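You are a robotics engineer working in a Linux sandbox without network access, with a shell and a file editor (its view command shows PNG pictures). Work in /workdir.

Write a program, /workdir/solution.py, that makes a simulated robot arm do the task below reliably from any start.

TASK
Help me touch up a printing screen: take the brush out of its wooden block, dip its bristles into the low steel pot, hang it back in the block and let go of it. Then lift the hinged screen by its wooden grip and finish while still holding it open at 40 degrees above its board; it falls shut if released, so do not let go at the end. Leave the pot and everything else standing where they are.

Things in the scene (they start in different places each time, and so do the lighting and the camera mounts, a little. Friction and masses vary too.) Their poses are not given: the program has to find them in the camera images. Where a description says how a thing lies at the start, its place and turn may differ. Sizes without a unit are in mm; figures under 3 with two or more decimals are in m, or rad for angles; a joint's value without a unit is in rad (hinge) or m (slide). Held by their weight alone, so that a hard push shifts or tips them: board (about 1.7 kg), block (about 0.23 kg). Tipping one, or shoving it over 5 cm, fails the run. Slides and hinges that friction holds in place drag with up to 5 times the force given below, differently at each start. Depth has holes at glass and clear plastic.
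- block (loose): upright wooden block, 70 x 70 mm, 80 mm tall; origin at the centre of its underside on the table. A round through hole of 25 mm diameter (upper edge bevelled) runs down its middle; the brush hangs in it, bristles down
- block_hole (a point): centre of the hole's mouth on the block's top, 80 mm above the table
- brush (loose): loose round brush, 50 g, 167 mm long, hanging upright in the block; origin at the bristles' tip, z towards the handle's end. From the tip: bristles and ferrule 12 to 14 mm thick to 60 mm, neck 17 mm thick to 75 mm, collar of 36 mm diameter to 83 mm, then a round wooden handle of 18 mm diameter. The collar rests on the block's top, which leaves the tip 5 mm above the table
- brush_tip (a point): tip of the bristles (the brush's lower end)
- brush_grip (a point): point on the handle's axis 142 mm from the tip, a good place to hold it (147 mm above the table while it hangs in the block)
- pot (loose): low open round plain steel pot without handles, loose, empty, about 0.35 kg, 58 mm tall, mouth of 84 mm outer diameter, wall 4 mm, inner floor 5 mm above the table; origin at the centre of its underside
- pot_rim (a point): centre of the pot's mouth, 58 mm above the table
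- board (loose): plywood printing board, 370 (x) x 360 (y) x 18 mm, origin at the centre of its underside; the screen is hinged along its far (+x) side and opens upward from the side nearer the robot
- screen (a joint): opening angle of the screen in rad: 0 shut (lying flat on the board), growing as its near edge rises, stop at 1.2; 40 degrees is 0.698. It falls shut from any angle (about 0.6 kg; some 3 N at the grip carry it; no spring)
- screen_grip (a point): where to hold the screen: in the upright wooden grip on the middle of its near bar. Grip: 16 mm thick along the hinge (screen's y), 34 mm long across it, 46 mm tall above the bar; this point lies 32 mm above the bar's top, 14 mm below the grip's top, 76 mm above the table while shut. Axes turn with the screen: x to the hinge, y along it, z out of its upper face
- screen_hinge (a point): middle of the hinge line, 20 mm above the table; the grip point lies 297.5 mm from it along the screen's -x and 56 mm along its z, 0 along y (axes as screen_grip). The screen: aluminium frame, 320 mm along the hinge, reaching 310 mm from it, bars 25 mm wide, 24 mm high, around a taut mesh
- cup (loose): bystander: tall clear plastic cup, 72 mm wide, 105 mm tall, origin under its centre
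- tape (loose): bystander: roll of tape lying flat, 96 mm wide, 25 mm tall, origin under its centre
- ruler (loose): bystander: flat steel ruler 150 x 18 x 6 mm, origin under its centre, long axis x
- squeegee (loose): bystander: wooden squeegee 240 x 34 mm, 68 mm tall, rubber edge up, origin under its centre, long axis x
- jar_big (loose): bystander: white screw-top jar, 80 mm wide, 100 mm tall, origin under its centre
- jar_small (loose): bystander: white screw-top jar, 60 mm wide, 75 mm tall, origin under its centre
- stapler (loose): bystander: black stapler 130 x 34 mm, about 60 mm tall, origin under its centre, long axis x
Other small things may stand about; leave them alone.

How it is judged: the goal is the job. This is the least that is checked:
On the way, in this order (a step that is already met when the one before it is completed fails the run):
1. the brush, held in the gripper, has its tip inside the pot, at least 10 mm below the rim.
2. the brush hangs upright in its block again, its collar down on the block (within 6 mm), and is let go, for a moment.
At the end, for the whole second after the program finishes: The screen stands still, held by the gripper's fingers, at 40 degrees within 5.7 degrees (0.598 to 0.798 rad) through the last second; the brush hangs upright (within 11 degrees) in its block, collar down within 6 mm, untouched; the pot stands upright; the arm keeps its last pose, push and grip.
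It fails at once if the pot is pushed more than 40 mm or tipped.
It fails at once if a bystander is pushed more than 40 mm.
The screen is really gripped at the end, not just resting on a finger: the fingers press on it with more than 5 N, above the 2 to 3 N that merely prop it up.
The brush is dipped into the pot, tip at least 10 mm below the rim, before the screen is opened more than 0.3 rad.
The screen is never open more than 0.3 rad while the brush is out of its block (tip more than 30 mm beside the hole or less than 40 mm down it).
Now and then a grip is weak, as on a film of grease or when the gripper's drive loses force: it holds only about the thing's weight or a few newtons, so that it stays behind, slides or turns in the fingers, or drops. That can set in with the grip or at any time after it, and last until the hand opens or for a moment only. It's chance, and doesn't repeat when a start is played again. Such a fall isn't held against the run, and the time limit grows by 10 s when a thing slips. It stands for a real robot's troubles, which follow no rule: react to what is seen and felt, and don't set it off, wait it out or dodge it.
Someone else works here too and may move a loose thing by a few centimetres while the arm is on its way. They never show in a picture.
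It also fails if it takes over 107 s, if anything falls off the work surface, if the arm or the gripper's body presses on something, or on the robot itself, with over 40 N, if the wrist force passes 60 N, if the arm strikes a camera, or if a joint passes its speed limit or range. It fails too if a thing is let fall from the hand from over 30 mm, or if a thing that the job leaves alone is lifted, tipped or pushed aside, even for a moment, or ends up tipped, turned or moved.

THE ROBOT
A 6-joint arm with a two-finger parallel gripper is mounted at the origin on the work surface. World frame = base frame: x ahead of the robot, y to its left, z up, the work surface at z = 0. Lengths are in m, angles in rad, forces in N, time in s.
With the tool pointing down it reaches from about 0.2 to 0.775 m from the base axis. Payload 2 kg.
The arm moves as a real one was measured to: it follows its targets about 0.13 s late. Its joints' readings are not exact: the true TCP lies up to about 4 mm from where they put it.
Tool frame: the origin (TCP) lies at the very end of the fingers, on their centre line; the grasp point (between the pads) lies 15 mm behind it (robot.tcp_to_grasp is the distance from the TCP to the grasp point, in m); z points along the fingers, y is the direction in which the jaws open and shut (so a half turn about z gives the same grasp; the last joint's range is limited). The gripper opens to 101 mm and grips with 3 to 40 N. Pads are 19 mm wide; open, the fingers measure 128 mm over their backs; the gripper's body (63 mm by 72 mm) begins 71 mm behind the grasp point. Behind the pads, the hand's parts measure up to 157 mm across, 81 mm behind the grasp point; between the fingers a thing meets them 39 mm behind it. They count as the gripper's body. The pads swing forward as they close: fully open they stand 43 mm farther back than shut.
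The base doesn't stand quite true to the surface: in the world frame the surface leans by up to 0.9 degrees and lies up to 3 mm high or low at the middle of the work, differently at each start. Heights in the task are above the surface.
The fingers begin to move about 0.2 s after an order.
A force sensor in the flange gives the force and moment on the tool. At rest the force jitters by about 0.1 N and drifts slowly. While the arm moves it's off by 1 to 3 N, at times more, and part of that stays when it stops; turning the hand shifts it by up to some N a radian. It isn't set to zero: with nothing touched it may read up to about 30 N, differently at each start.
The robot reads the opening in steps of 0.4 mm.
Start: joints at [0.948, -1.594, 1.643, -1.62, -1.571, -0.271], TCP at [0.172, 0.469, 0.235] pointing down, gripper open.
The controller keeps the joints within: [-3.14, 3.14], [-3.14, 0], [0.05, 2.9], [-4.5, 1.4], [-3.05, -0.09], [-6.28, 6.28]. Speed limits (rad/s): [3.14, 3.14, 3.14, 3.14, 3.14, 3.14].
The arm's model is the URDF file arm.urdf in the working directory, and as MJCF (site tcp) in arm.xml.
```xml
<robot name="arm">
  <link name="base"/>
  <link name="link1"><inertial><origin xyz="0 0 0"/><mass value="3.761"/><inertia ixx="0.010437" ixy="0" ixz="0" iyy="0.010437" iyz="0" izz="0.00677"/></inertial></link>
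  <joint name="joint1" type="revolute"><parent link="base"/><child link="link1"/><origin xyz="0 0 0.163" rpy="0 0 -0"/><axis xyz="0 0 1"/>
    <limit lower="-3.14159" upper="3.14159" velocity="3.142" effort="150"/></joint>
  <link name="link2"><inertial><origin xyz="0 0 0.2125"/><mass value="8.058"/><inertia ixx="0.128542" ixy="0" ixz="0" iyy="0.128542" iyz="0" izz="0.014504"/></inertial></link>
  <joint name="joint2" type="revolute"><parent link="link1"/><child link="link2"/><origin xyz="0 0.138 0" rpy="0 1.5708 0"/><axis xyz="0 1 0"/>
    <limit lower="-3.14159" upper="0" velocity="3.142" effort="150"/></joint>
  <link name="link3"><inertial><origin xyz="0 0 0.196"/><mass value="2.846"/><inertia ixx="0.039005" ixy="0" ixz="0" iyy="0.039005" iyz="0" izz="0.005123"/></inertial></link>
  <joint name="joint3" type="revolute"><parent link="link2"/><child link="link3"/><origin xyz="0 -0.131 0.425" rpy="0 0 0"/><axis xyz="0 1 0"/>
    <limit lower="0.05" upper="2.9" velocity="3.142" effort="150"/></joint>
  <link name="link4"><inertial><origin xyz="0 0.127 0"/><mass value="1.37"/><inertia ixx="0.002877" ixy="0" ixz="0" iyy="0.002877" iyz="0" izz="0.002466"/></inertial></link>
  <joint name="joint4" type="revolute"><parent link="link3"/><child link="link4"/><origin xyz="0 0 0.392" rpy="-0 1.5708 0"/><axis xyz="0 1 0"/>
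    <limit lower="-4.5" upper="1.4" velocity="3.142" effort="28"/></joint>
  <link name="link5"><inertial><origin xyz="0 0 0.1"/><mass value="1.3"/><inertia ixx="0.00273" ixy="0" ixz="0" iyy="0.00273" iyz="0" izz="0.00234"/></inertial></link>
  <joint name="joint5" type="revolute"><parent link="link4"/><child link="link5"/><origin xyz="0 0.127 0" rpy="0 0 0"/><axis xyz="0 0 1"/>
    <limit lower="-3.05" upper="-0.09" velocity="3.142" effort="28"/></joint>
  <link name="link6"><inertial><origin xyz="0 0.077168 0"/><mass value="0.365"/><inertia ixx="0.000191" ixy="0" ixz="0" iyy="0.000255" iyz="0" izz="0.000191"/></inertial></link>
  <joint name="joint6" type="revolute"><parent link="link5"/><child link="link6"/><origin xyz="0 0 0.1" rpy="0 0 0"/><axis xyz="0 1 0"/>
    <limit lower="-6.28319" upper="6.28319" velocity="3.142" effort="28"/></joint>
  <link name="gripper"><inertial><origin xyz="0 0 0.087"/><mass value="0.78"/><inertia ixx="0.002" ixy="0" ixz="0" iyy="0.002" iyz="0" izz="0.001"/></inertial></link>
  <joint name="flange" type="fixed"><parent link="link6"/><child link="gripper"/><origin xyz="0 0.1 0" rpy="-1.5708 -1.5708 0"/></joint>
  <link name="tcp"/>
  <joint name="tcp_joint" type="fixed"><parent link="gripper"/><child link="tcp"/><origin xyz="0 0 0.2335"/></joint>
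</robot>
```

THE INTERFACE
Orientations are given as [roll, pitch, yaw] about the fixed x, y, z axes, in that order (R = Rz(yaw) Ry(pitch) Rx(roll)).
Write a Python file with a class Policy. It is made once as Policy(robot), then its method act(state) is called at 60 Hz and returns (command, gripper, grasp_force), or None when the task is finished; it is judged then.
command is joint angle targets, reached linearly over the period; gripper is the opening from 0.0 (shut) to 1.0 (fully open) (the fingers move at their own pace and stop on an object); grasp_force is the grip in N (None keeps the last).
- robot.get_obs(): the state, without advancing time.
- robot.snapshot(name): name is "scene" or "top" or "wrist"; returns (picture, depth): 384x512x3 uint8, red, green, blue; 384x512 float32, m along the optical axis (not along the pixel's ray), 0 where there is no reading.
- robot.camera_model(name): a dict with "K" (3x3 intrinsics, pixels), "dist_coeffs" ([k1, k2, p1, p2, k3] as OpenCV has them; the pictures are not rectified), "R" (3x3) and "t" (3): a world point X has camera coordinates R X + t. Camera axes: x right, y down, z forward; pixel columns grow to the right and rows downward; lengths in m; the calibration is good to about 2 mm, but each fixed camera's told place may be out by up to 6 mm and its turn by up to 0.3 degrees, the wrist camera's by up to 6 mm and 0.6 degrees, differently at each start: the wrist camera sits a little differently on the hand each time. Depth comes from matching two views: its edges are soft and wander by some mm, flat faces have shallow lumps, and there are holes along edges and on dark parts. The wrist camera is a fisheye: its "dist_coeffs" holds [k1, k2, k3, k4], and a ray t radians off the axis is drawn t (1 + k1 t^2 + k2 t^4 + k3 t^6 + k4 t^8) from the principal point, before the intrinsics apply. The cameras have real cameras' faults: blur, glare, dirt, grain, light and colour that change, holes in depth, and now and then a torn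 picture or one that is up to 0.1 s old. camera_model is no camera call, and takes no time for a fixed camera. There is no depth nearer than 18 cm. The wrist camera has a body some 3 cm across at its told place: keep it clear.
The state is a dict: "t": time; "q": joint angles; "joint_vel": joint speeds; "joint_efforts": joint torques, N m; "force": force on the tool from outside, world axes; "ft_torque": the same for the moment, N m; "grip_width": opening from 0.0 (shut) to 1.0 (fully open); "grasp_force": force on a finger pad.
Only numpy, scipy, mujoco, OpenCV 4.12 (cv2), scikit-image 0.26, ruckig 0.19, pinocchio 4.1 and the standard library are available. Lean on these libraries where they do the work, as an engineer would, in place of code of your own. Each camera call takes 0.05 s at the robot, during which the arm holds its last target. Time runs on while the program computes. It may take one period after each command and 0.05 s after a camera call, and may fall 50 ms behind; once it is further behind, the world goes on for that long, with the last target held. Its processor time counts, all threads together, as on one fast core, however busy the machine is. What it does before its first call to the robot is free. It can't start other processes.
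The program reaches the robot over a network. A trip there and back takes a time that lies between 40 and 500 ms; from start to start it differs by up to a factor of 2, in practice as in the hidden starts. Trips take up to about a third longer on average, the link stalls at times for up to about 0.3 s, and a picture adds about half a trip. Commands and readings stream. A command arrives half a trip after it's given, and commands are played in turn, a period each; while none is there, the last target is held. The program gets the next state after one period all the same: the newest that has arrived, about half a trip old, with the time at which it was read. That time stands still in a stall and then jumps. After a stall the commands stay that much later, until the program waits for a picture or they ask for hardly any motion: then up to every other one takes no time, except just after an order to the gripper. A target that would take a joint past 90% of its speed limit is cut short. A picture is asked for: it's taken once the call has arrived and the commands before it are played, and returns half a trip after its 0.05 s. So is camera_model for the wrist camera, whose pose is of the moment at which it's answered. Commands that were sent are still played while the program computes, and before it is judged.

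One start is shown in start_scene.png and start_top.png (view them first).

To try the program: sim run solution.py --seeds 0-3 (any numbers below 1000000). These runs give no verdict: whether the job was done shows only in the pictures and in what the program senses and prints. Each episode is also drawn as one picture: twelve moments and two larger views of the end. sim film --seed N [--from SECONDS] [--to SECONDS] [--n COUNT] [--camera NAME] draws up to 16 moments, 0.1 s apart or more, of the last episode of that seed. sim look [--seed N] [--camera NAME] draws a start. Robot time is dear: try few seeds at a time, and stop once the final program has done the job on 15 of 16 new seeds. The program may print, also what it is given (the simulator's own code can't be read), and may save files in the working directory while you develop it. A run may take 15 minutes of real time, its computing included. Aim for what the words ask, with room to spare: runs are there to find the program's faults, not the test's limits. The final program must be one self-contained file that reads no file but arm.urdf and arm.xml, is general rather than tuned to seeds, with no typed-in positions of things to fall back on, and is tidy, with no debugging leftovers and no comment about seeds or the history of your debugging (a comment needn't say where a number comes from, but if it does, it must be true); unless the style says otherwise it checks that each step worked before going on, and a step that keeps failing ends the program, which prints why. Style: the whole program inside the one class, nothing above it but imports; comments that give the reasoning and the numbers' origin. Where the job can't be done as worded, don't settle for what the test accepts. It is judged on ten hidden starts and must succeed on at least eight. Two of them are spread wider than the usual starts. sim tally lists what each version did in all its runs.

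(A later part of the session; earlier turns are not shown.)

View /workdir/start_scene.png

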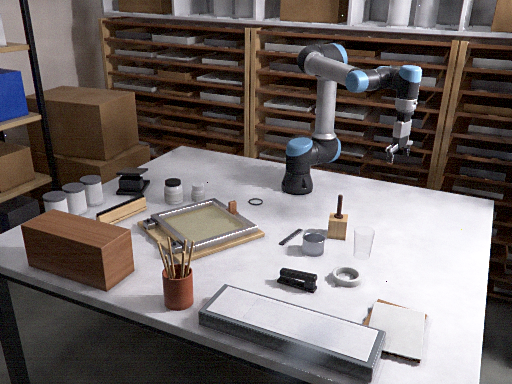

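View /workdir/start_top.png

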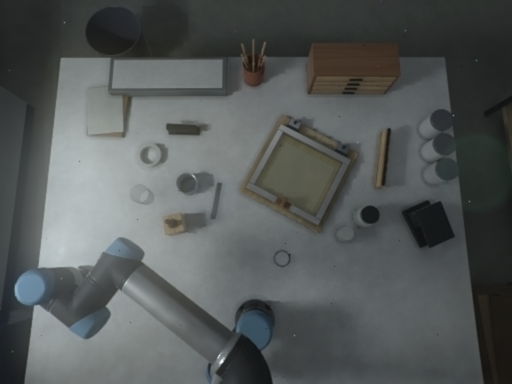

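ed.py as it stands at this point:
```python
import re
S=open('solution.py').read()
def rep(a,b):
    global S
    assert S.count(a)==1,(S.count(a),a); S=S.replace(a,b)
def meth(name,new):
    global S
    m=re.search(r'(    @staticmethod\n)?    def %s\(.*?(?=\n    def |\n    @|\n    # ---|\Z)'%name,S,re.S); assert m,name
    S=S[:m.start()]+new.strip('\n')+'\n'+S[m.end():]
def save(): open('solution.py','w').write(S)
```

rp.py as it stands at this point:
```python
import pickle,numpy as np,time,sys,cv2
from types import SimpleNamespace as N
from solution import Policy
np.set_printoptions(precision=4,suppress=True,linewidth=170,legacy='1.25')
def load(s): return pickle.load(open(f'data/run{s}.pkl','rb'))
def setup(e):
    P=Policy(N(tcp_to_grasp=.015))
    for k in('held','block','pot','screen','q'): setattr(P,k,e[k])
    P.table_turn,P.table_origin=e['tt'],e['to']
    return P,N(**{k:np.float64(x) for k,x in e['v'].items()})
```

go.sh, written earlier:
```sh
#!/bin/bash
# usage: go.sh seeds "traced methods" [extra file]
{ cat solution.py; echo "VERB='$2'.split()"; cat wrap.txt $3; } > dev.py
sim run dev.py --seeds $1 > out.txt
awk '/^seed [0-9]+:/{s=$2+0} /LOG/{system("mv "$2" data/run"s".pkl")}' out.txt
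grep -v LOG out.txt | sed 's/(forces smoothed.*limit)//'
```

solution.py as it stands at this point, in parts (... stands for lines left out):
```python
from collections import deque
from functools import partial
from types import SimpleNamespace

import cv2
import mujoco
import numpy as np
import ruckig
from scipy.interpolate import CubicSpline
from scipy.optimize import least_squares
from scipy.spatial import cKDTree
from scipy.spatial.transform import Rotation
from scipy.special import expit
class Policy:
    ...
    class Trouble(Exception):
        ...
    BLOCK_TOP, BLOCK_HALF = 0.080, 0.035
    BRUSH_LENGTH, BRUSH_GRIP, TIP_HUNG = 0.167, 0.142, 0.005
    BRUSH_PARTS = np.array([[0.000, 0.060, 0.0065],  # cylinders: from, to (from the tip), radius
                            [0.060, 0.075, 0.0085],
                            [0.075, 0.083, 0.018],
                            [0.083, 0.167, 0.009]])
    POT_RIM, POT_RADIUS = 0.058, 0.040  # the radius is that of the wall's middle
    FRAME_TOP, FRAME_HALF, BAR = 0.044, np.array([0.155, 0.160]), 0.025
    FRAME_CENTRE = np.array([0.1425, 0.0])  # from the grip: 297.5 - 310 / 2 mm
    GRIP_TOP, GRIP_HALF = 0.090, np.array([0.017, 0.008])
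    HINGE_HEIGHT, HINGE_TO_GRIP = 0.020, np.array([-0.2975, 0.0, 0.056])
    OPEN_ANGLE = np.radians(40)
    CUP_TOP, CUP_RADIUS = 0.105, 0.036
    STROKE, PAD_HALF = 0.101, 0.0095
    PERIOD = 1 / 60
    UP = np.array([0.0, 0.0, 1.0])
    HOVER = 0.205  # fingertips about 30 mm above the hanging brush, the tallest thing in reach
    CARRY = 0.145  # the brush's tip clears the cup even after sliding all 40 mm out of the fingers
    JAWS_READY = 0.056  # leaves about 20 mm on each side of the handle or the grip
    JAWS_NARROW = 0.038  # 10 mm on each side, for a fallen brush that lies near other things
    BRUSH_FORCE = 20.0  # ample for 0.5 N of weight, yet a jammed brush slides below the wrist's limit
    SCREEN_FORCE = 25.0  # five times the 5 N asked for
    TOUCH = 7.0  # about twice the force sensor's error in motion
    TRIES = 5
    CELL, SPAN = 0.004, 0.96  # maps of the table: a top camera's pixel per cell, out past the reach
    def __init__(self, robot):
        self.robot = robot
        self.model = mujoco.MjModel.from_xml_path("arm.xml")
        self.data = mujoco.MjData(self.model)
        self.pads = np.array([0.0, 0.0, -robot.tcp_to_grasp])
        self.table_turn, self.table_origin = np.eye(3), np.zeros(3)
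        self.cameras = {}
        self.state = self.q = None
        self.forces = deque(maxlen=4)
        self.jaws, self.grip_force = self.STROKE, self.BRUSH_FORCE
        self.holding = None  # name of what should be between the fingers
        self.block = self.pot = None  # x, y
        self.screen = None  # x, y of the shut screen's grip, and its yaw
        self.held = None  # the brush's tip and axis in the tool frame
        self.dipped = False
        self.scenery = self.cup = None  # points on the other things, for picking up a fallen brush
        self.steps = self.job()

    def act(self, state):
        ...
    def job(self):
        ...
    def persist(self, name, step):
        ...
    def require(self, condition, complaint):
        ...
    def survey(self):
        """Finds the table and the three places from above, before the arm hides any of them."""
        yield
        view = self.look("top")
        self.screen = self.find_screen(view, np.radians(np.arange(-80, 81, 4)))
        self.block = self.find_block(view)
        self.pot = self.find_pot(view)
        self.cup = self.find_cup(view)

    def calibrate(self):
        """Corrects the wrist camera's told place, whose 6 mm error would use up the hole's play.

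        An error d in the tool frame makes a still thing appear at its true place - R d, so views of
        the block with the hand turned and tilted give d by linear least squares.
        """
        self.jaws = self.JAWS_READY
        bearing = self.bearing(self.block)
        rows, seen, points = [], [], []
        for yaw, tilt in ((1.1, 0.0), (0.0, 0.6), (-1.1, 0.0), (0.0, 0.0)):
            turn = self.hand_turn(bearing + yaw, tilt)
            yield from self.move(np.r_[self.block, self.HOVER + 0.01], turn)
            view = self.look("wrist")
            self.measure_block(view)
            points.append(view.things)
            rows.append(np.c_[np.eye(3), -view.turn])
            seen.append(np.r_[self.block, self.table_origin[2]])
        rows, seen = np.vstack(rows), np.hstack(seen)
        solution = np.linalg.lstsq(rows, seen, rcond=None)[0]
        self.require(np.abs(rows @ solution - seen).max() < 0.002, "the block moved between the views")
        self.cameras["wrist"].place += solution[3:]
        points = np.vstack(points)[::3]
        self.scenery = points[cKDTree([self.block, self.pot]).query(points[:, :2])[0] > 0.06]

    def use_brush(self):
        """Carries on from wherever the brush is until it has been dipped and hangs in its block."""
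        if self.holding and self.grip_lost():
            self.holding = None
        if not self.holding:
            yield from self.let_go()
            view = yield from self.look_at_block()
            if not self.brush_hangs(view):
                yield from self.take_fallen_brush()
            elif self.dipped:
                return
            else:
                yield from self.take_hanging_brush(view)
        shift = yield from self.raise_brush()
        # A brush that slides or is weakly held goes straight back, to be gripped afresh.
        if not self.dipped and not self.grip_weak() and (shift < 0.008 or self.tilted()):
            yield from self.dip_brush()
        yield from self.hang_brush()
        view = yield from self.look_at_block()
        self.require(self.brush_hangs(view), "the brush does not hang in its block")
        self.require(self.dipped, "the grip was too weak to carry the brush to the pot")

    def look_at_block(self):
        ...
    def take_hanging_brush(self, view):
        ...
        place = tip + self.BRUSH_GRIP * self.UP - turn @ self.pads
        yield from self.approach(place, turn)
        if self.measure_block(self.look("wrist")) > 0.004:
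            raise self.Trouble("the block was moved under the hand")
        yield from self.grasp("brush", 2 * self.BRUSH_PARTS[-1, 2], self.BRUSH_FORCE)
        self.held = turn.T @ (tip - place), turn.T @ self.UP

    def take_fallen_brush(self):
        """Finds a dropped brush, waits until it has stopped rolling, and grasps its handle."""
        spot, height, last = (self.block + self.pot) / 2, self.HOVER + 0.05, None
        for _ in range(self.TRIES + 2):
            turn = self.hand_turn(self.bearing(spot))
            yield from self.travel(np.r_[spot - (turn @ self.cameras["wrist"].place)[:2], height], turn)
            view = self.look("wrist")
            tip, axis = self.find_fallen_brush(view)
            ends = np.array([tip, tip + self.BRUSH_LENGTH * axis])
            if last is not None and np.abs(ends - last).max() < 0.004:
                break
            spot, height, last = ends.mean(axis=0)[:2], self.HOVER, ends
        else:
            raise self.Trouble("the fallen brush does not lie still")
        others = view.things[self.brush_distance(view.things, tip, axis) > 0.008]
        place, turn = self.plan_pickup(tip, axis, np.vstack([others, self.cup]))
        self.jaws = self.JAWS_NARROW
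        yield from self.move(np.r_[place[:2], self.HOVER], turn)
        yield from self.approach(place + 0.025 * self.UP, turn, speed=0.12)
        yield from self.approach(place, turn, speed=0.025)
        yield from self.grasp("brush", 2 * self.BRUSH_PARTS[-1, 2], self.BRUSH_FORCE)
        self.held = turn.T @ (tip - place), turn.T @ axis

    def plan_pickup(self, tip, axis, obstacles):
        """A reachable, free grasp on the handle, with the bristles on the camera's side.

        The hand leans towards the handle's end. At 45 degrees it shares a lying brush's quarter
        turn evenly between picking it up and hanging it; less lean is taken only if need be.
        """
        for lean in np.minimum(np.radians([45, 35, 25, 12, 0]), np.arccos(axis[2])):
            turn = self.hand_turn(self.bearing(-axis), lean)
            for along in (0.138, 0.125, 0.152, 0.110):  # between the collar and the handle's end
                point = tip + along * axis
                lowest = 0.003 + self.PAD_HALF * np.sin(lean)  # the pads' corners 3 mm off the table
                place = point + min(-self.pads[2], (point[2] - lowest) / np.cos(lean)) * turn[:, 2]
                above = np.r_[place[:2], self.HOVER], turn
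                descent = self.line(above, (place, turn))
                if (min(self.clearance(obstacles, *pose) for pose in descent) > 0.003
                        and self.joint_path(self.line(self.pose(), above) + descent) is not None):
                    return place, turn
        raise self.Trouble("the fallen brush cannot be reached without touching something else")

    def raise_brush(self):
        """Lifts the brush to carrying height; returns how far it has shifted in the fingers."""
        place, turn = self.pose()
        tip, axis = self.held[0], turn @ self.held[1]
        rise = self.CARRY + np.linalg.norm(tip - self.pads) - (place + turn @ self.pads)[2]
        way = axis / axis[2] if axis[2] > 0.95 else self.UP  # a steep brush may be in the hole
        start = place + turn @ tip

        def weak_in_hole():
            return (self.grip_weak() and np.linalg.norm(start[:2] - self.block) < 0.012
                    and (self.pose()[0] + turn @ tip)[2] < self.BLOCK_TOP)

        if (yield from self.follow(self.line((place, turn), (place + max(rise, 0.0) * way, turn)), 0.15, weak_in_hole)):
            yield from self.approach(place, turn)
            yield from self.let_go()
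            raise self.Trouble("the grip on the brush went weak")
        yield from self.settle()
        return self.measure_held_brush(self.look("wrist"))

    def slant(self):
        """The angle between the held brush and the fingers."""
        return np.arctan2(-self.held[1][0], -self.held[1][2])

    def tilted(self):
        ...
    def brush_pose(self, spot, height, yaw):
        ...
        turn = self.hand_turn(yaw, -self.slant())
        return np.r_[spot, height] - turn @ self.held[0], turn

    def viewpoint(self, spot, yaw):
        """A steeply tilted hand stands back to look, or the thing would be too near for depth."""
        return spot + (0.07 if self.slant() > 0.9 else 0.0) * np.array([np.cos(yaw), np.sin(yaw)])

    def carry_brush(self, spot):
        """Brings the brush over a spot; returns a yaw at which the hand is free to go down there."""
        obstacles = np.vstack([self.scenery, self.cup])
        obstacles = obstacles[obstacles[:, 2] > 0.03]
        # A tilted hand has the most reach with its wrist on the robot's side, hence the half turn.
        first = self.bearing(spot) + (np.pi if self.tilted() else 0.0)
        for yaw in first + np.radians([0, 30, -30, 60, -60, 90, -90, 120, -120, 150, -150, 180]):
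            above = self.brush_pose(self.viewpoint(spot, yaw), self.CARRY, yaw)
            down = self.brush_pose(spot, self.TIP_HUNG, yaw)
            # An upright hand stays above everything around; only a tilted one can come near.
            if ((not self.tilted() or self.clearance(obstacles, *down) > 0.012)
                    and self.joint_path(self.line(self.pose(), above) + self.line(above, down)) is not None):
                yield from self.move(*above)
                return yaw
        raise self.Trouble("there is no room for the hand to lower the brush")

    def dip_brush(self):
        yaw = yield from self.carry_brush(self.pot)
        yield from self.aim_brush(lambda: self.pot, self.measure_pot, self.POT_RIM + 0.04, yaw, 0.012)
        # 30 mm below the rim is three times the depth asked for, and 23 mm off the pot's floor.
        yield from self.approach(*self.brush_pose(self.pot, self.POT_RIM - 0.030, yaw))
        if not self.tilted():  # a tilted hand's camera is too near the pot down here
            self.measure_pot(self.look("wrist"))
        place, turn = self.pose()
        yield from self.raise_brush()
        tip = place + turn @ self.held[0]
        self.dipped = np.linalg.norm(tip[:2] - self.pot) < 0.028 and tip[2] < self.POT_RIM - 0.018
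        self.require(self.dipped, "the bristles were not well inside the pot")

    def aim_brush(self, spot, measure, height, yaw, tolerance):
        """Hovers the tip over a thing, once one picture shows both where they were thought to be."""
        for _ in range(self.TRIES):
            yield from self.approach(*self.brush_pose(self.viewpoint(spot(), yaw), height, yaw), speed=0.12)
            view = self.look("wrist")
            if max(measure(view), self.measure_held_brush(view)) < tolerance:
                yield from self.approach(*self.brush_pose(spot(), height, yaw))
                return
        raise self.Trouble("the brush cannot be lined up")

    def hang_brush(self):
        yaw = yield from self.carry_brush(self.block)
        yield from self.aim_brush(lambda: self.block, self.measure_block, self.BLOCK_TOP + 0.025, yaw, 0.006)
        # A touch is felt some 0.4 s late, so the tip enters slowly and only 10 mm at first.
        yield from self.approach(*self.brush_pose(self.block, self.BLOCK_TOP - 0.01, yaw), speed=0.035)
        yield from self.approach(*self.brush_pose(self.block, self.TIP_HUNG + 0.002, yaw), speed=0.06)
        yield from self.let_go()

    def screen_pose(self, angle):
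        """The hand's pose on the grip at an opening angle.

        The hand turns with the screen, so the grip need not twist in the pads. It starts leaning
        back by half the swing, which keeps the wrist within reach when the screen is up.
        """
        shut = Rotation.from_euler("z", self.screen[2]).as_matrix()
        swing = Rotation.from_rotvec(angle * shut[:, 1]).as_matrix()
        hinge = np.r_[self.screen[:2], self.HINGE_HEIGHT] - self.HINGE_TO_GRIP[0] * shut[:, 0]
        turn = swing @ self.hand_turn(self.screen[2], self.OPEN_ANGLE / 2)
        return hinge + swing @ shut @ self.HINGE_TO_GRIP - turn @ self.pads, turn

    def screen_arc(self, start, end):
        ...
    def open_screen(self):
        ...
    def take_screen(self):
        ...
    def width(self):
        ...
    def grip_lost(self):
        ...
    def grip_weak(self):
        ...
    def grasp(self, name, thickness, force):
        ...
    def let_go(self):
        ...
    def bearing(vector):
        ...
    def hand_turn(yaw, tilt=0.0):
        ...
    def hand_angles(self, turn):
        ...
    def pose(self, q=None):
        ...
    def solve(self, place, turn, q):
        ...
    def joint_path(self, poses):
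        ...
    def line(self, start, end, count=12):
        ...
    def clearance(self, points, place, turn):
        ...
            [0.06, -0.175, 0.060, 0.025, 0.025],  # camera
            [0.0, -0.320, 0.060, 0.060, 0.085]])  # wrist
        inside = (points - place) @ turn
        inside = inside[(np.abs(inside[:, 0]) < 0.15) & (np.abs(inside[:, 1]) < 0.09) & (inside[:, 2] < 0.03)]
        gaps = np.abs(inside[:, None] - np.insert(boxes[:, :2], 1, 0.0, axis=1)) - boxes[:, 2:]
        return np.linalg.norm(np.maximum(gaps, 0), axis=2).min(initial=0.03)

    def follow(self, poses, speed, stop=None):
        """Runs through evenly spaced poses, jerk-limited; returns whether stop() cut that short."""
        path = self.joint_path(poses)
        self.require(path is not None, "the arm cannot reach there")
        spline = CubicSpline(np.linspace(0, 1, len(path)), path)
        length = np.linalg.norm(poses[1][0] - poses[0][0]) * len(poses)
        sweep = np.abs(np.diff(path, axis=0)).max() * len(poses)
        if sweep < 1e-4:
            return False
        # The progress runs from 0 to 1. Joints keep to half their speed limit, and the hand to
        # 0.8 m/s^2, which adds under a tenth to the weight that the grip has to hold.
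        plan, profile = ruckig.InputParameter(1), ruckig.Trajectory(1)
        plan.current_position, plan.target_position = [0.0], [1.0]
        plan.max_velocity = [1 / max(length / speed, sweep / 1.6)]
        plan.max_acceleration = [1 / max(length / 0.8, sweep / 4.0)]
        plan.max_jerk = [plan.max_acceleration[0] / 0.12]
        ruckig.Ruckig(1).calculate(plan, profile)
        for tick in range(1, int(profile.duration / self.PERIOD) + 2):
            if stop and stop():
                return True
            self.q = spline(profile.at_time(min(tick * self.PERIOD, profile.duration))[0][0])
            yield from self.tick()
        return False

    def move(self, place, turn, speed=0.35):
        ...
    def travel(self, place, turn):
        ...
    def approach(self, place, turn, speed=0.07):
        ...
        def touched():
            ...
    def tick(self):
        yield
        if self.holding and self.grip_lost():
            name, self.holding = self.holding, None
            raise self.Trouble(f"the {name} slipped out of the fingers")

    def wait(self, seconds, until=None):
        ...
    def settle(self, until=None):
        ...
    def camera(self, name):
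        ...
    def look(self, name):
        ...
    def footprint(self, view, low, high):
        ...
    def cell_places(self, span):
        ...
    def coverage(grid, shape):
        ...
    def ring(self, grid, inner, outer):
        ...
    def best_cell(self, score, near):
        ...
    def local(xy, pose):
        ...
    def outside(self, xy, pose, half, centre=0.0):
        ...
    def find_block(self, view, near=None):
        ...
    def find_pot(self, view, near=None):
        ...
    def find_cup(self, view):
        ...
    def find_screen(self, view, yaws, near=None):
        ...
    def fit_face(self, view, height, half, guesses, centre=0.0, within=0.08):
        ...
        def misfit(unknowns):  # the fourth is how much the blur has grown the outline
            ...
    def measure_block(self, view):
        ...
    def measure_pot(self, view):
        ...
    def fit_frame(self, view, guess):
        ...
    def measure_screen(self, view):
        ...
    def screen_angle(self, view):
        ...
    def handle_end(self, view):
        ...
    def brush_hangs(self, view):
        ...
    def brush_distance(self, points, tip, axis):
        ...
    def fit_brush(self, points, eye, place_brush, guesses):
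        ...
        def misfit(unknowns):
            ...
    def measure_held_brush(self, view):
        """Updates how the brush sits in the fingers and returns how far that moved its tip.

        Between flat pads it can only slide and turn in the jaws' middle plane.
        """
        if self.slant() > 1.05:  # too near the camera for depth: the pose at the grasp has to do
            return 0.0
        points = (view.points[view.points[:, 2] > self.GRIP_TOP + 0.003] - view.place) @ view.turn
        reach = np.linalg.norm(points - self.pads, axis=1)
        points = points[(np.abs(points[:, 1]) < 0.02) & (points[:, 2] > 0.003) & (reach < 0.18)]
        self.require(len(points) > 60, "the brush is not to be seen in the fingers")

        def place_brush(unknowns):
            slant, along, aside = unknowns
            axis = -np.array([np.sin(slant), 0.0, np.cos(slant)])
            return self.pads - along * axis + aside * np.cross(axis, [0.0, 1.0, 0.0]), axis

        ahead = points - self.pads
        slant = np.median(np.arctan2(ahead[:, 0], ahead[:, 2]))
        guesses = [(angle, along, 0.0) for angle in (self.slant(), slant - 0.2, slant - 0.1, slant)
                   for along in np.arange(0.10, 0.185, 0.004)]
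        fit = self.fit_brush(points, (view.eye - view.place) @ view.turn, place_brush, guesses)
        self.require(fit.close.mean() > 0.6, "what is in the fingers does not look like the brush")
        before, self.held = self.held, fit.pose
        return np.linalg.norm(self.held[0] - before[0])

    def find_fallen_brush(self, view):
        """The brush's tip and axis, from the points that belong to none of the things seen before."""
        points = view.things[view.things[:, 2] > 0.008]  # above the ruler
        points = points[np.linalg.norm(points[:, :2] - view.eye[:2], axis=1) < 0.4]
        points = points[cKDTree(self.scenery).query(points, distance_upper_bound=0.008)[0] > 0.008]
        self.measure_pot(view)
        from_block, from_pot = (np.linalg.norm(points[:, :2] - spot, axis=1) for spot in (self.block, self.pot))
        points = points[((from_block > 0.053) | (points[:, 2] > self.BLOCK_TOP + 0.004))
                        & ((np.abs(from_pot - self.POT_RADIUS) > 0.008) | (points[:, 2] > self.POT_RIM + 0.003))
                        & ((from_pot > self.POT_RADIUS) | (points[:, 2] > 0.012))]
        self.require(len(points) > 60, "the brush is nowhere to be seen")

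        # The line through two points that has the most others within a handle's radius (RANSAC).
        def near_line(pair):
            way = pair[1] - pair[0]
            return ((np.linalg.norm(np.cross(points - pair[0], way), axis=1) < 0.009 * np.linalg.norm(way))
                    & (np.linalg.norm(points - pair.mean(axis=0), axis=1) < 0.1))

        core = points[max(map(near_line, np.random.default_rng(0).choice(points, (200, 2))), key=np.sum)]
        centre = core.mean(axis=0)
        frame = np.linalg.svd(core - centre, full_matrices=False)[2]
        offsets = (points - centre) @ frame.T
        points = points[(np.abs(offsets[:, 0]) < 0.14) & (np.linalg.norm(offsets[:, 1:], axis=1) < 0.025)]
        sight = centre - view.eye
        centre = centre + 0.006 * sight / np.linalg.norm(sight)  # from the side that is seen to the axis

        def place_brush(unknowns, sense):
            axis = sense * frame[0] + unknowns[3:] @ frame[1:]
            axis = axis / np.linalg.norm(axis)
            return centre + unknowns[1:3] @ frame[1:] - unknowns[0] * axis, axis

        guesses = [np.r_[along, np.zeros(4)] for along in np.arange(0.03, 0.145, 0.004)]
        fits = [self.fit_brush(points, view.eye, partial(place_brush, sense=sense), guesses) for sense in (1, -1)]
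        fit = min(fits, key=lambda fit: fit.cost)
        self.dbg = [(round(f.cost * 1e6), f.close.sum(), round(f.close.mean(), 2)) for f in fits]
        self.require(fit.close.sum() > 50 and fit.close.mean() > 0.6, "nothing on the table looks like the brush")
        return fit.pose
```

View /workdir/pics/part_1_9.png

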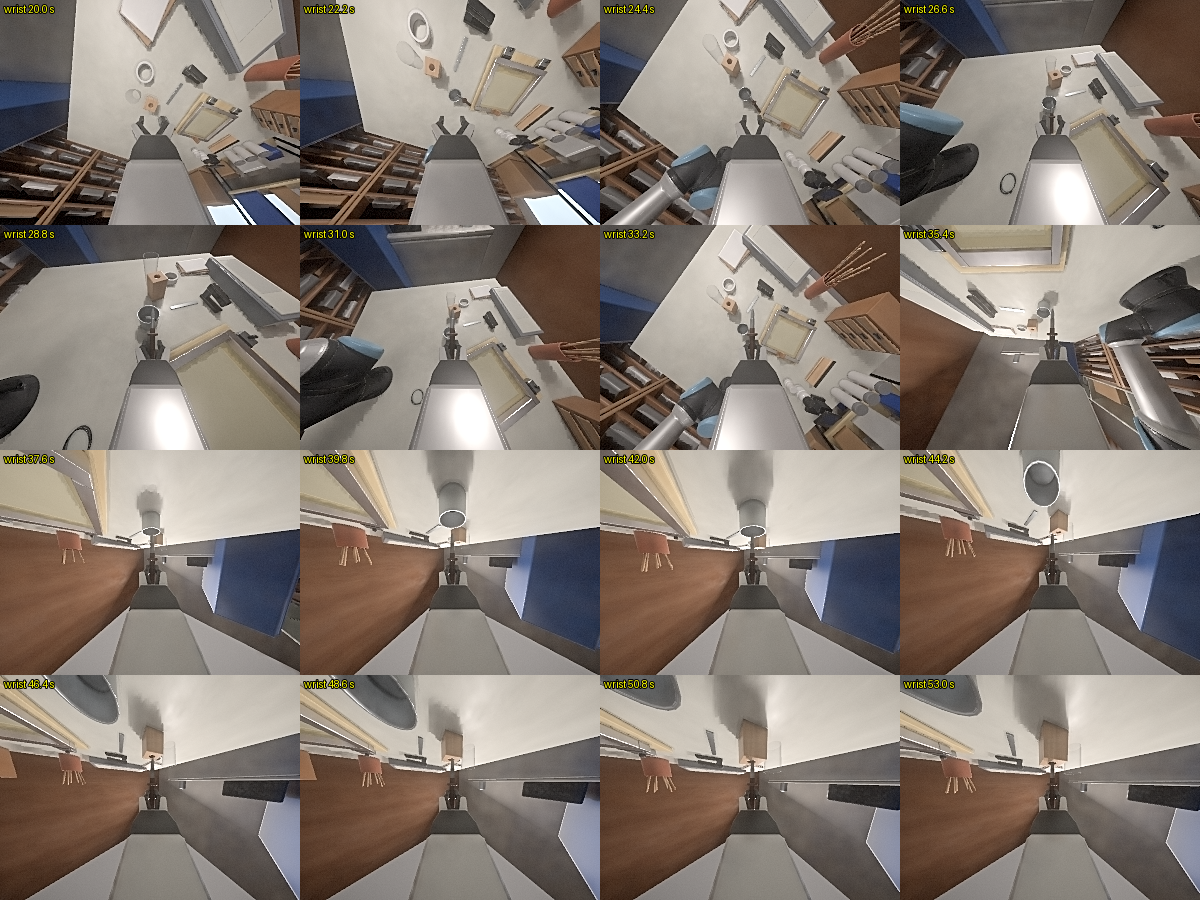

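```bash
cd /workdir; rm data/run*.pkl; cat > e5.py <<'E'
from ed import *
rep("((1.1, 0.0), (0.0, 0.6), (-1.1, 0.0), (0.0, 0.0))","((1.1, 0.6), (1.1, 0.0), (-1.1, 0.0), (0.0, 0.0))")
rep("    TRIES = 5\n","    MAX_SLANT = 0.95  # slanted further in the fingers, the brush is too near the camera for depth\n    TRIES = 6\n")
meth('take_fallen_brush','''
    def take_fallen_brush(self):
        """Picks up a dropped brush. One that lies awkwardly is first laid flat in a free place."""
        for _ in range(self.TRIES):
            tip, axis, obstacles = yield from self.watch_fallen_brush()
            direct = self.plan_pickup(tip, axis, obstacles, self.HANDLE_HOLDS, self.MAX_SLANT)
            plan = direct or self.plan_pickup(tip, axis, obstacles, self.HANDLE_HOLDS + self.FERRULE_HOLDS, 2.0)
            self.require(plan, "the fallen brush cannot be reached without touching something else")
            place, turn, along = plan
            self.jaws = self.JAWS_NARROW
            yield from self.move(np.r_[place[:2], self.HOVER], turn)
            yield from self.approach(place + 0.025 * self.UP, turn, speed=0.15)
            yield from self.approach(place, turn, speed=0.025)
            radius = self.BRUSH_PARTS[np.searchsorted(self.BRUSH_PARTS[:, 1], along), 2]
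            yield from self.grasp("brush", 2 * radius, self.BRUSH_FORCE)
            self.held = turn.T @ (tip - place), turn.T @ axis
            if direct:
                return
            yield from self.lay_brush_down(obstacles)
        raise self.Trouble("the brush keeps lying awkwardly")

    def watch_fallen_brush(self):
        """Looks down on the brush until it has stopped rolling; returns its pose and the obstacles."""
        last = None
        for _ in range(self.TRIES):
            turn = self.hand_turn(self.bearing(self.last_held_at))
            camera = (turn @ self.cameras["wrist"].place)[:2]
            yield from self.travel(np.r_[self.last_held_at - camera / 2, self.HOVER], turn)
            view = self.look("wrist")
            tip, axis = self.find_fallen_brush(view)
            ends = np.array([tip, tip + self.BRUSH_LENGTH * axis])
            if last is not None and np.abs(ends - last).max() < 0.004:
                others = view.things[self.brush_distance(view.things, tip, axis) > 0.008]
                return tip, axis, np.vstack([others, self.cup])
            self.last_held_at, last = ends.mean(axis=0)[:2], ends
        raise self.Trouble("the fallen brush does not lie still")

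    def lay_brush_down(self, obstacles):
        """Sets the brush on the nearest free patch, pointing so that it can be taken up properly."""
        place, turn = self.pose()
        yield from self.move(np.r_[place[:2], self.HOVER + 0.03], turn, speed=0.15)
        spots = self.cell_places(0.6)[::8, ::8].reshape(-1, 2)
        spots = spots[np.abs(np.linalg.norm(spots, axis=1) - 0.45) < 0.13]  # the middle of the reach
        spots = spots[cKDTree(obstacles[:, :2]).query(spots)[0] > self.BRUSH_LENGTH / 2 + 0.02]
        for spot in sorted(spots, key=lambda spot: np.linalg.norm(spot - place[:2]))[:12]:
            for yaw in self.bearing(spot) + np.radians([0, 45, -45, 90, -90, 135, -135]):
                turn = self.hand_turn(yaw, np.pi / 2 - self.slant())
                axis = turn @ self.held[1]
                tip = np.r_[spot, 0.023] - self.BRUSH_LENGTH / 2 * axis  # level, the collar 5 mm off the table
                down = tip - turn @ self.held[0]
                down[2] = max(down[2], 0.012)  # the fingertips must stay clear of the table too
                if (self.can_descend(down, turn, self.HOVER, obstacles, 0.01)
                        and self.plan_pickup(tip, axis, obstacles, self.HANDLE_HOLDS[:1], self.MAX_SLANT - 0.1)):
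                    yield from self.move(np.r_[down[:2], self.HOVER], turn)
                    yield from self.approach(down + 0.025 * self.UP, turn, speed=0.15)
                    yield from self.approach(down, turn, speed=0.03)
                    yield from self.let_go()
                    self.last_held_at = spot
                    return
        raise self.Trouble("there is no free place to lay the brush down")
''')
meth('plan_pickup','''
    def plan_pickup(self, tip, axis, obstacles, holds, max_slant):
        """A reachable, free grasp (place, turn, hold) with the bristles on the camera's side, or None.

        The hand leans towards the handle's end. At 45 degrees it shares a lying brush's quarter
        turn evenly between picking it up and hanging it; less lean is taken only if need be.
        """
        from_upright = np.arccos(axis[2])
        leans = [lean for lean in np.minimum(np.radians([45, 35, 20, 0]), from_upright) if from_upright - lean < max_slant]
        for depth, lean, along in product((-self.pads[2], 0.005), leans, holds):
            turn = self.hand_turn(self.bearing(-axis), lean)
            point = tip + along * axis
            lowest = 0.003 + self.PAD_HALF * np.sin(lean)  # the pads' corners 3 mm off the table
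            place = point + min(depth, (point[2] - lowest) / np.cos(lean)) * turn[:, 2]
            if self.can_descend(place, turn, self.HOVER, obstacles, 0.003):
                return place, turn, along
        return None
''')
rep("    POT_RIM,","    HANDLE_HOLDS, FERRULE_HOLDS = (0.138, 0.125, 0.152, 0.110), (0.048, 0.036)  # clear of the collar\n    POT_RIM,")
rep("from types","from itertools import product\nfrom types")
rep("        self.dipped = False\n","        self.last_held_at = None  # x, y: where to look for a brush that was lost\n        self.dipped = False\n")
rep("""        yield
        if self.holding and self.grip_lost():
            name, self.holding = self.holding, None
""","""        yield
        if self.holding and self.grip_lost():
            name, self.holding, self.last_held_at = self.holding, None, self.pose()[0][:2]
""")
rep("""        if self.holding and self.grip_lost():
            self.holding = None
        if not self.holding:""","        if not self.holding:")
rep("        self.block = self.find_block(view)\n","        self.block = self.last_held_at = self.find_block(view)\n")
meth('viewpoint','@@'); rep("@@\n\n","")
meth('carry_brush','''
    def carry_brush(self, spot):
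        """Brings the brush over a spot; returns a yaw at which the hand is free to go down there."""
        yaw = self.bearing(spot)
        if self.tilted():  # an upright hand stays above everything; a tilted one needs a free side
            obstacles = np.vstack([self.scenery[self.scenery[:, 2] > 0.03], self.cup])
            yaws = self.hand_angles(self.pose()[1])[0] + np.radians(sorted(range(-160, 181, 20), key=abs))
            yaw = next((yaw for yaw in yaws if self.can_descend(
                *self.brush_pose(spot, self.TIP_HUNG, yaw), self.pose()[0][2], obstacles, 0.012)), None)
            self.require(yaw is not None, "there is no room for the hand to lower the brush")
        yield from self.move(*self.brush_pose(spot, self.CARRY, yaw))
        return yaw
''')
rep("self.viewpoint(spot(), yaw)","spot()")
rep("""        # 30 mm below the rim is three times the depth asked for, and 23 mm off the pot's floor.
        yield from self.approach(*self.brush_pose(self.pot, self.POT_RIM - 0.030, yaw))
""","""        # 25 mm below the rim is well past the 10 mm asked for, and 28 mm off the pot's floor.
        yield from self.approach(*self.brush_pose(self.pot, self.POT_RIM - 0.025, yaw), speed=0.05)
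""")
rep("tip[2] < self.POT_RIM - 0.018","tip[2] < self.POT_RIM - 0.015")
rep("""            if max(measure(view), self.measure_held_brush(view)) < tolerance:
                yield from self.approach(*self.brush_pose(spot(), height, yaw))
""","""            if max(measure(view), self.measure_held_brush(view)) < tolerance:
                yield from self.follow(self.line(self.pose(), self.brush_pose(spot(), height, yaw)), 0.07)
""")
meth('hang_brush','''
    def hang_brush(self):
        yaw = yield from self.carry_brush(self.block)
        yield from self.aim_brush(lambda: self.block + self.nudge, self.measure_block, self.BLOCK_TOP + 0.025, yaw, 0.006)
        hole = self.block + self.nudge
        try:
            # A touch is felt some 0.4 s late, so the tip enters slowly and only 10 mm at first.
            yield from self.approach(*self.brush_pose(hole, self.BLOCK_TOP - 0.01, yaw), speed=0.035)
            yield from self.approach(*self.brush_pose(hole, self.TIP_HUNG + 0.003, yaw), speed=0.05, enough=0.012)
        except self.Trouble:
            sideways = np.linalg.norm(self.push[:2])
            if sideways > 3.0:  # more than the sensor's error: the hole's wall pushes towards its centre
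                self.nudge = self.nudge + 0.003 * self.push[:2] / sideways
            raise
        yield from self.let_go()
''')
rep("        self.dipped = False\n","        self.push = np.zeros(3)  # the force last felt on a careful move\n        self.nudge = np.zeros(2)  # correction to the hole's place, learnt from touching it\n        self.dipped = False\n")
meth('approach','''
    def approach(self, place, turn, speed=0.07, enough=0.0):
        """A careful move that backs out if it touches something further than enough from its end."""
        start, tare = self.pose(), np.mean(self.forces, axis=0)

        def touched():
            self.push = np.mean(self.forces, axis=0) - tare
            return np.linalg.norm(self.push) > self.TOUCH

        stopped = ((yield from self.follow(self.line(start, (place, turn)), speed, touched))
                   or (yield from self.settle(touched)))
        if stopped and np.linalg.norm(self.pose(self.state["q"])[0] - place) >= enough:
            yield from self.move(*start, speed=0.1)
            raise self.Trouble("something is in the way")
''')
rep("    def follow(",'''    def can_descend(self, place, turn, height, obstacles, margin):
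        """Whether the hand can get above a pose and straight down to it, clear of the obstacles."""
        above = np.r_[place[:2], height], turn
        descent = self.line(above, (place, turn))
        if any(self.clearance(obstacles, *pose) < margin for pose in reversed(descent)):
            return False
        path = self.joint_path(self.line(self.pose(), above) + descent)
        # The elbow must stay bent, and the wrist (333.5 mm behind the TCP) away from the upper arm.
        return path is not None and path[:, 2].min() > 0.45 and all(
            np.linalg.norm((tcp - 0.3335 * hand[:, 2])[:2]) > 0.24 for tcp, hand in map(self.pose, path[1:]))

    def follow(''')
rep("""        if self.slant() > 1.05:  # too near the camera for depth: the pose at the grasp has to do
            return 0.0
""","")
rep("        self.measure_pot(view)\n        from_block","        with suppress(self.Trouble):  # the brush may have shifted the pot; if that is hidden, its old place serves\n            self.measure_pot(view)\n        from_block")
rep("from functools","from contextlib import suppress\nfrom functools")
save()
E
python e5.py
python - <<'E'
s=open('wrap.txt').read()
s=s.replace("v={k:(np.float32(x)) for k,x in vars(v).items()},im=s.robot.last[0],dep=s.robot.last[1]","v={k:np.float32(x[(np.linalg.norm(x[:,:2]-v.place[:2],axis=1)<.35)&((x[:,2]>.004)|(np.linalg.norm(x[:,:2]-v.place[:2],axis=1)<.2))] if k in('points','things') else x) for k,x in vars(v).items() if k!='blind_rays'},dep=s.robot.last[1] if n=='top' else 0")
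open('wrap.txt','w').write(s)
s=open('inj.txt').read()
s=s.replace("s.L[-1]['plan']=a;","s.L[-1].setdefault('plan',a);").replace("print('  plan',r[0],'lean',np.degrees(np.arccos(-r[1][2,2])).round())","print('  plan',r and (r[0],'lean',np.degrees(np.arccos(-r[1][2,2])).round(),r[2]))").replace("p[2]<.2)","p[2]<.225)")
open('inj.txt','w').write(s)
E
sed -i 's#/LOG/{#/^ *LOG/{#' go.sh
python - <<'E'
from rp import *
P=Policy(N(tcp_to_grasp=.015));q0=np.array([0.948,-1.594,1.643,-1.62,-1.571,-0.271])
for x in(.3,.34,.4,.5,.54,.58):
  o=[]
  for y,yaw in((0,-.6),(0,.6),(-.15,0),(-.3,-.6),(-.3,.6),(-.3,0)):
    P.q=q0;P.screen=np.array([x,y,yaw]);p=P.joint_path(P.line(P.pose(),P.screen_pose(0))+P.screen_arc(0,.7));o.append(None if p is None else (p[:,2].min().round(2),p[:,2].max().round(2)))
  print(x,o)
for r in(.33,.5,.74,.77,.79):
    P.q=q0;b=r*np.array([np.cos(.5),np.sin(.5)]);o=[]
    for yaw,t,h in((1.1,.6,.215),(1.1,0,.215),(-1.1,0,.215),(0,0,.215),(0,0,.272)):
        p=P.joint_path(P.line(P.pose(),(np.r_[b,h],P.hand_turn(.5+yaw,t))));o.append(None if p is None else p[-1,2].round(2));P.q=P.q if p is None else p[-1]
    print(r,o)
E
./go.sh 7-10 "measure_held_brush" inj.txt | cut -c1-220
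```

```text
0.3 [(1.6, 2.67), (1.62, 2.59), (1.5, 2.59), (1.19, 2.52), (1.62, 2.39), (1.35, 2.45)]
0.34 [(1.5, 2.6), (1.52, 2.56), (1.39, 2.55), (1.07, 2.49), (1.52, 2.37), (1.23, 2.43)]
0.4 [(1.34, 2.49), (1.36, 2.46), (1.21, 2.47), (0.87, 2.43), (1.35, 2.33), (1.03, 2.39)]
0.5 [(0.99, 2.3), (1.01, 2.28), (0.79, 2.32), (0.2, 2.33), (1.0, 2.25), (0.52, 2.29)]
0.54 [(0.8, 2.24), (0.83, 2.21), (0.54, 2.27), None, (0.81, 2.22), None]
0.58 [(0.56, 2.17), (0.59, 2.15), None, None, (0.57, 2.19), None]
0.33 [2.12, 2.02, 2.02, 2.02, 1.87]
0.5 [1.91, 1.69, 1.69, 1.69, 1.55]
0.74 [1.3, 0.9, 0.9, 0.9, 0.7]
0.77 [1.2, 0.73, 0.73, 0.73, 0.48]
0.79 [1.12, 0.6, 0.6, 0.6, 0.26]
seed 7: ran (79.44 s, 2.67 s of it while the program computed)
  peaks : {'wrist_N': 46.43, 'joint_speed': 0.51}
  printed:
    17.1 s, dipping the brush: something is in the way.
      18.6 measure_held_brush 0.0062 (array([-0.0032,  0.    ,  0.1323]), array([ 0.0159, -0.    , -0.9999]))
    DROP 0.3 19.5083
    20.4 s, dipping the brush: the brush slipped out of the fingers.
      25.3 find_fallen_brush (array([0.3893, 0.2755, 0.1201]), array([-0.3331,  0.6813, -0.6518])) [(188, 555, 0.98), (124, 565, 1.0)]
      26.6 find_fallen_brush (array([0.3891, 0.2752, 0.1201]), array([-0.3361,  0.6814, -0.6502])) [(240, 634, 0.97), (165, 650, 0.99)]
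      plan None
      plan (array([0.3776, 0.2984, 0.0782]), 'lean', 45.0, 0.048)
      plan None
      plan None
      plan (array([0.2529, 0.2083, 0.0124]), 'lean', 45.0, 0.138)
      43.4 find_fallen_brush (array([0.3745, 0.1845, 0.0259]), array([-0.9788,  0.1765, -0.1038])) [(255, 492, 0.93), (330, 486, 0.92)]
      44.6 find_fallen_brush (array([0.3749, 0.1846, 0.0258]), array([-0.9797,  0.1728, -0.1019])) [(285, 663, 0.96), (439, 637, 0.92)]
      plan None
      plan (array([0.2417, 0.2081, 0.0062]), 'lean', 20.0, 0.138)
      plan None
      plan (array([0.201 , 0.263 , 0.0124]), 'lean', 45.0, 0.138)
    61.9 s, dipping the brush: nothing on the table looks like the brush.
    67.0 s, dipping the brush: nothing on the table looks like the brush.
    72.0 s, dipping the brush: nothing on the table looks like the brush.
    77.1 s, dipping the brush: nothing on the table looks like the brush.
    Giving up: dipping the brush failed 6 times.
seed 8: ran (86.27 s, 2.88 s of it while the program computed)
  peaks : {'wrist_N': 4.66, 'joint_speed': 0.51}; upsets: ['board was moved 16 mm at 74.6 s']
  printed:
      17.2 measure_held_brush 0.0006 (array([-0.0006,  0.    ,  0.1273]), array([-0.0041, -0.    , -1.    ]))
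      19.9 measure_held_brush 0.0003 (array([-0.0009,  0.    ,  0.1273]), array([-0.0012, -0.    , -1.    ]))
    DROP 2 20.8333
    21.7 s, dipping the brush: the brush slipped out of the fingers.
      26.6 find_fallen_brush (array([0.6293, 0.4142, 0.0261]), array([ 0.2357, -0.9661, -0.1053])) [(307, 649, 0.97), (515, 606, 0.9)]
      28.6 find_fallen_brush (array([0.6291, 0.4128, 0.026 ]), array([ 0.2399, -0.9651, -0.105 ])) [(244, 723, 0.97), (443, 692, 0.93)]
      plan (array([0.6655, 0.2665, 0.0097]), 'lean', 45.0, 0.152)
    35.6 s, dipping the brush: the grip on the brush is weak.
      42.2 find_fallen_brush (array([0.6269, 0.4125, 0.026 ]), array([ 0.2447, -0.964 , -0.1045])) [(255, 630, 0.96), (390, 610, 0.93)]
      43.4 find_fallen_brush (array([0.6271, 0.4127, 0.0262]), array([ 0.2426, -0.9641, -0.108 ])) [(246, 687, 0.98), (426, 650, 0.93)]
      plan (array([0.664 , 0.2662, 0.0097]), 'lean', 45.0, 0.152)
      52.9 measure_held_brush 0.0014 (array([0.119 , 0.    , 0.0964]), array([-0.7749, -0.    , -0.6321]))
      56.4 measure_held_brush 0.0016 (array([0.1198, 0.    , 0.0951]), array([-0.7798, -0.    , -0.6261]))
      60.5 measure_held_brush 0.0001 (array([0.1199, 0.    , 0.095 ]), array([-0.7804, -0.    , -0.6252]))
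      63.3 measure_held_brush 0.0001 (array([0.1197, 0.    , 0.095 ]), array([-0.7802, -0.    , -0.6256]))
    Done: holding the screen at 39.8 degrees with 22 N.
seed 9: ran (65.64 s, 3.12 s of it while the program computed)
  peaks : {'wrist_N': 2.5, 'joint_speed': 0.51}
  printed:
      15.1 measure_held_brush 0.0009 (array([-0.0006,  0.    ,  0.1276]), array([-0.0032, -0.    , -1.    ]))
    DROP 0.6 16.0167
    16.8 s, dipping the brush: the brush slipped out of the fingers.
      21.2 find_fallen_brush (array([0.3479, 0.194 , 0.0264]), array([ 0.5816, -0.8064, -0.1072])) [(233, 535, 0.98), (159, 542, 0.99)]
      22.8 find_fallen_brush (array([0.347 , 0.1953, 0.0257]), array([ 0.5801, -0.8082, -0.1014])) [(563, 643, 0.92), (412, 659, 0.94)]
      plan None
      plan (array([0.4257, 0.0856, 0.0084]), 'lean', 35.0, 0.138)
      plan (array([ 0.3291, -0.0359,  0.0124]), 'lean', 45.0, 0.138)
    40.6 s, dipping the brush: nothing on the table looks like the brush.
    46.2 s, dipping the brush: nothing on the table looks like the brush.
    51.8 s, dipping the brush: nothing on the table looks like the brush.
    57.4 s, dipping the brush: nothing on the table looks like the brush.
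    63.3 s, dipping the brush: nothing on the table looks like the brush.
    Giving up: dipping the brush failed 6 times.
seed 10: ran (64.13 s, 2.83 s of it while the program computed)
  peaks : {'wrist_N': 2.13, 'joint_speed': 0.51}
  printed:
      15.2 measure_held_brush 0.0017 (array([-0.0017,  0.    ,  0.127 ]), array([ 0.0087, -0.    , -1.    ]))
    DROP 0.45 16.1167
    16.9 s, dipping the brush: the brush slipped out of the fingers.
      21.7 find_fallen_brush (array([0.5314, 0.2443, 0.066 ]), array([-0.8048, -0.5936,  0.0053])) [(163, 713, 1.0), (223, 708, 0.99)]
      22.9 find_fallen_brush (array([0.5323, 0.244 , 0.0656]), array([-0.8103, -0.5859,  0.0096])) [(149, 668, 1.0), (207, 665, 0.99)]
      plan None
      plan (array([0.502 , 0.2221, 0.0555]), 'lean', 45.0, 0.048)
      plan (array([0.3357, 0.0355, 0.0124]), 'lean', 45.0, 0.138)
    39.3 s, dipping the brush: nothing on the table looks like the brush.
    44.7 s, dipping the brush: nothing on the table looks like the brush.
    50.2 s, dipping the brush: nothing on the table looks like the brush.
    55.5 s, dipping the brush: nothing on the table looks like the brush.
      60.9 find_fallen_brush (array([0.4013, 0.1423, 0.0258]), array([-0.5331, -0.8397, -0.1037])) [(254, 680, 0.98), (445, 644, 0.93)]
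    61.9 s, dipping the brush: nothing on the table looks like the brush.
    Giving up: dipping the brush failed 6 times.
seed 7 drawn, picture: /workdir/pics/film_31_7.png
seed 8 drawn, picture: /workdir/pics/film_31_8.png
seed 9 drawn, picture: /workdir/pics/film_31_9.png
seed 10 drawn, picture: /workdir/pics/film_31_10.png
4 run
```

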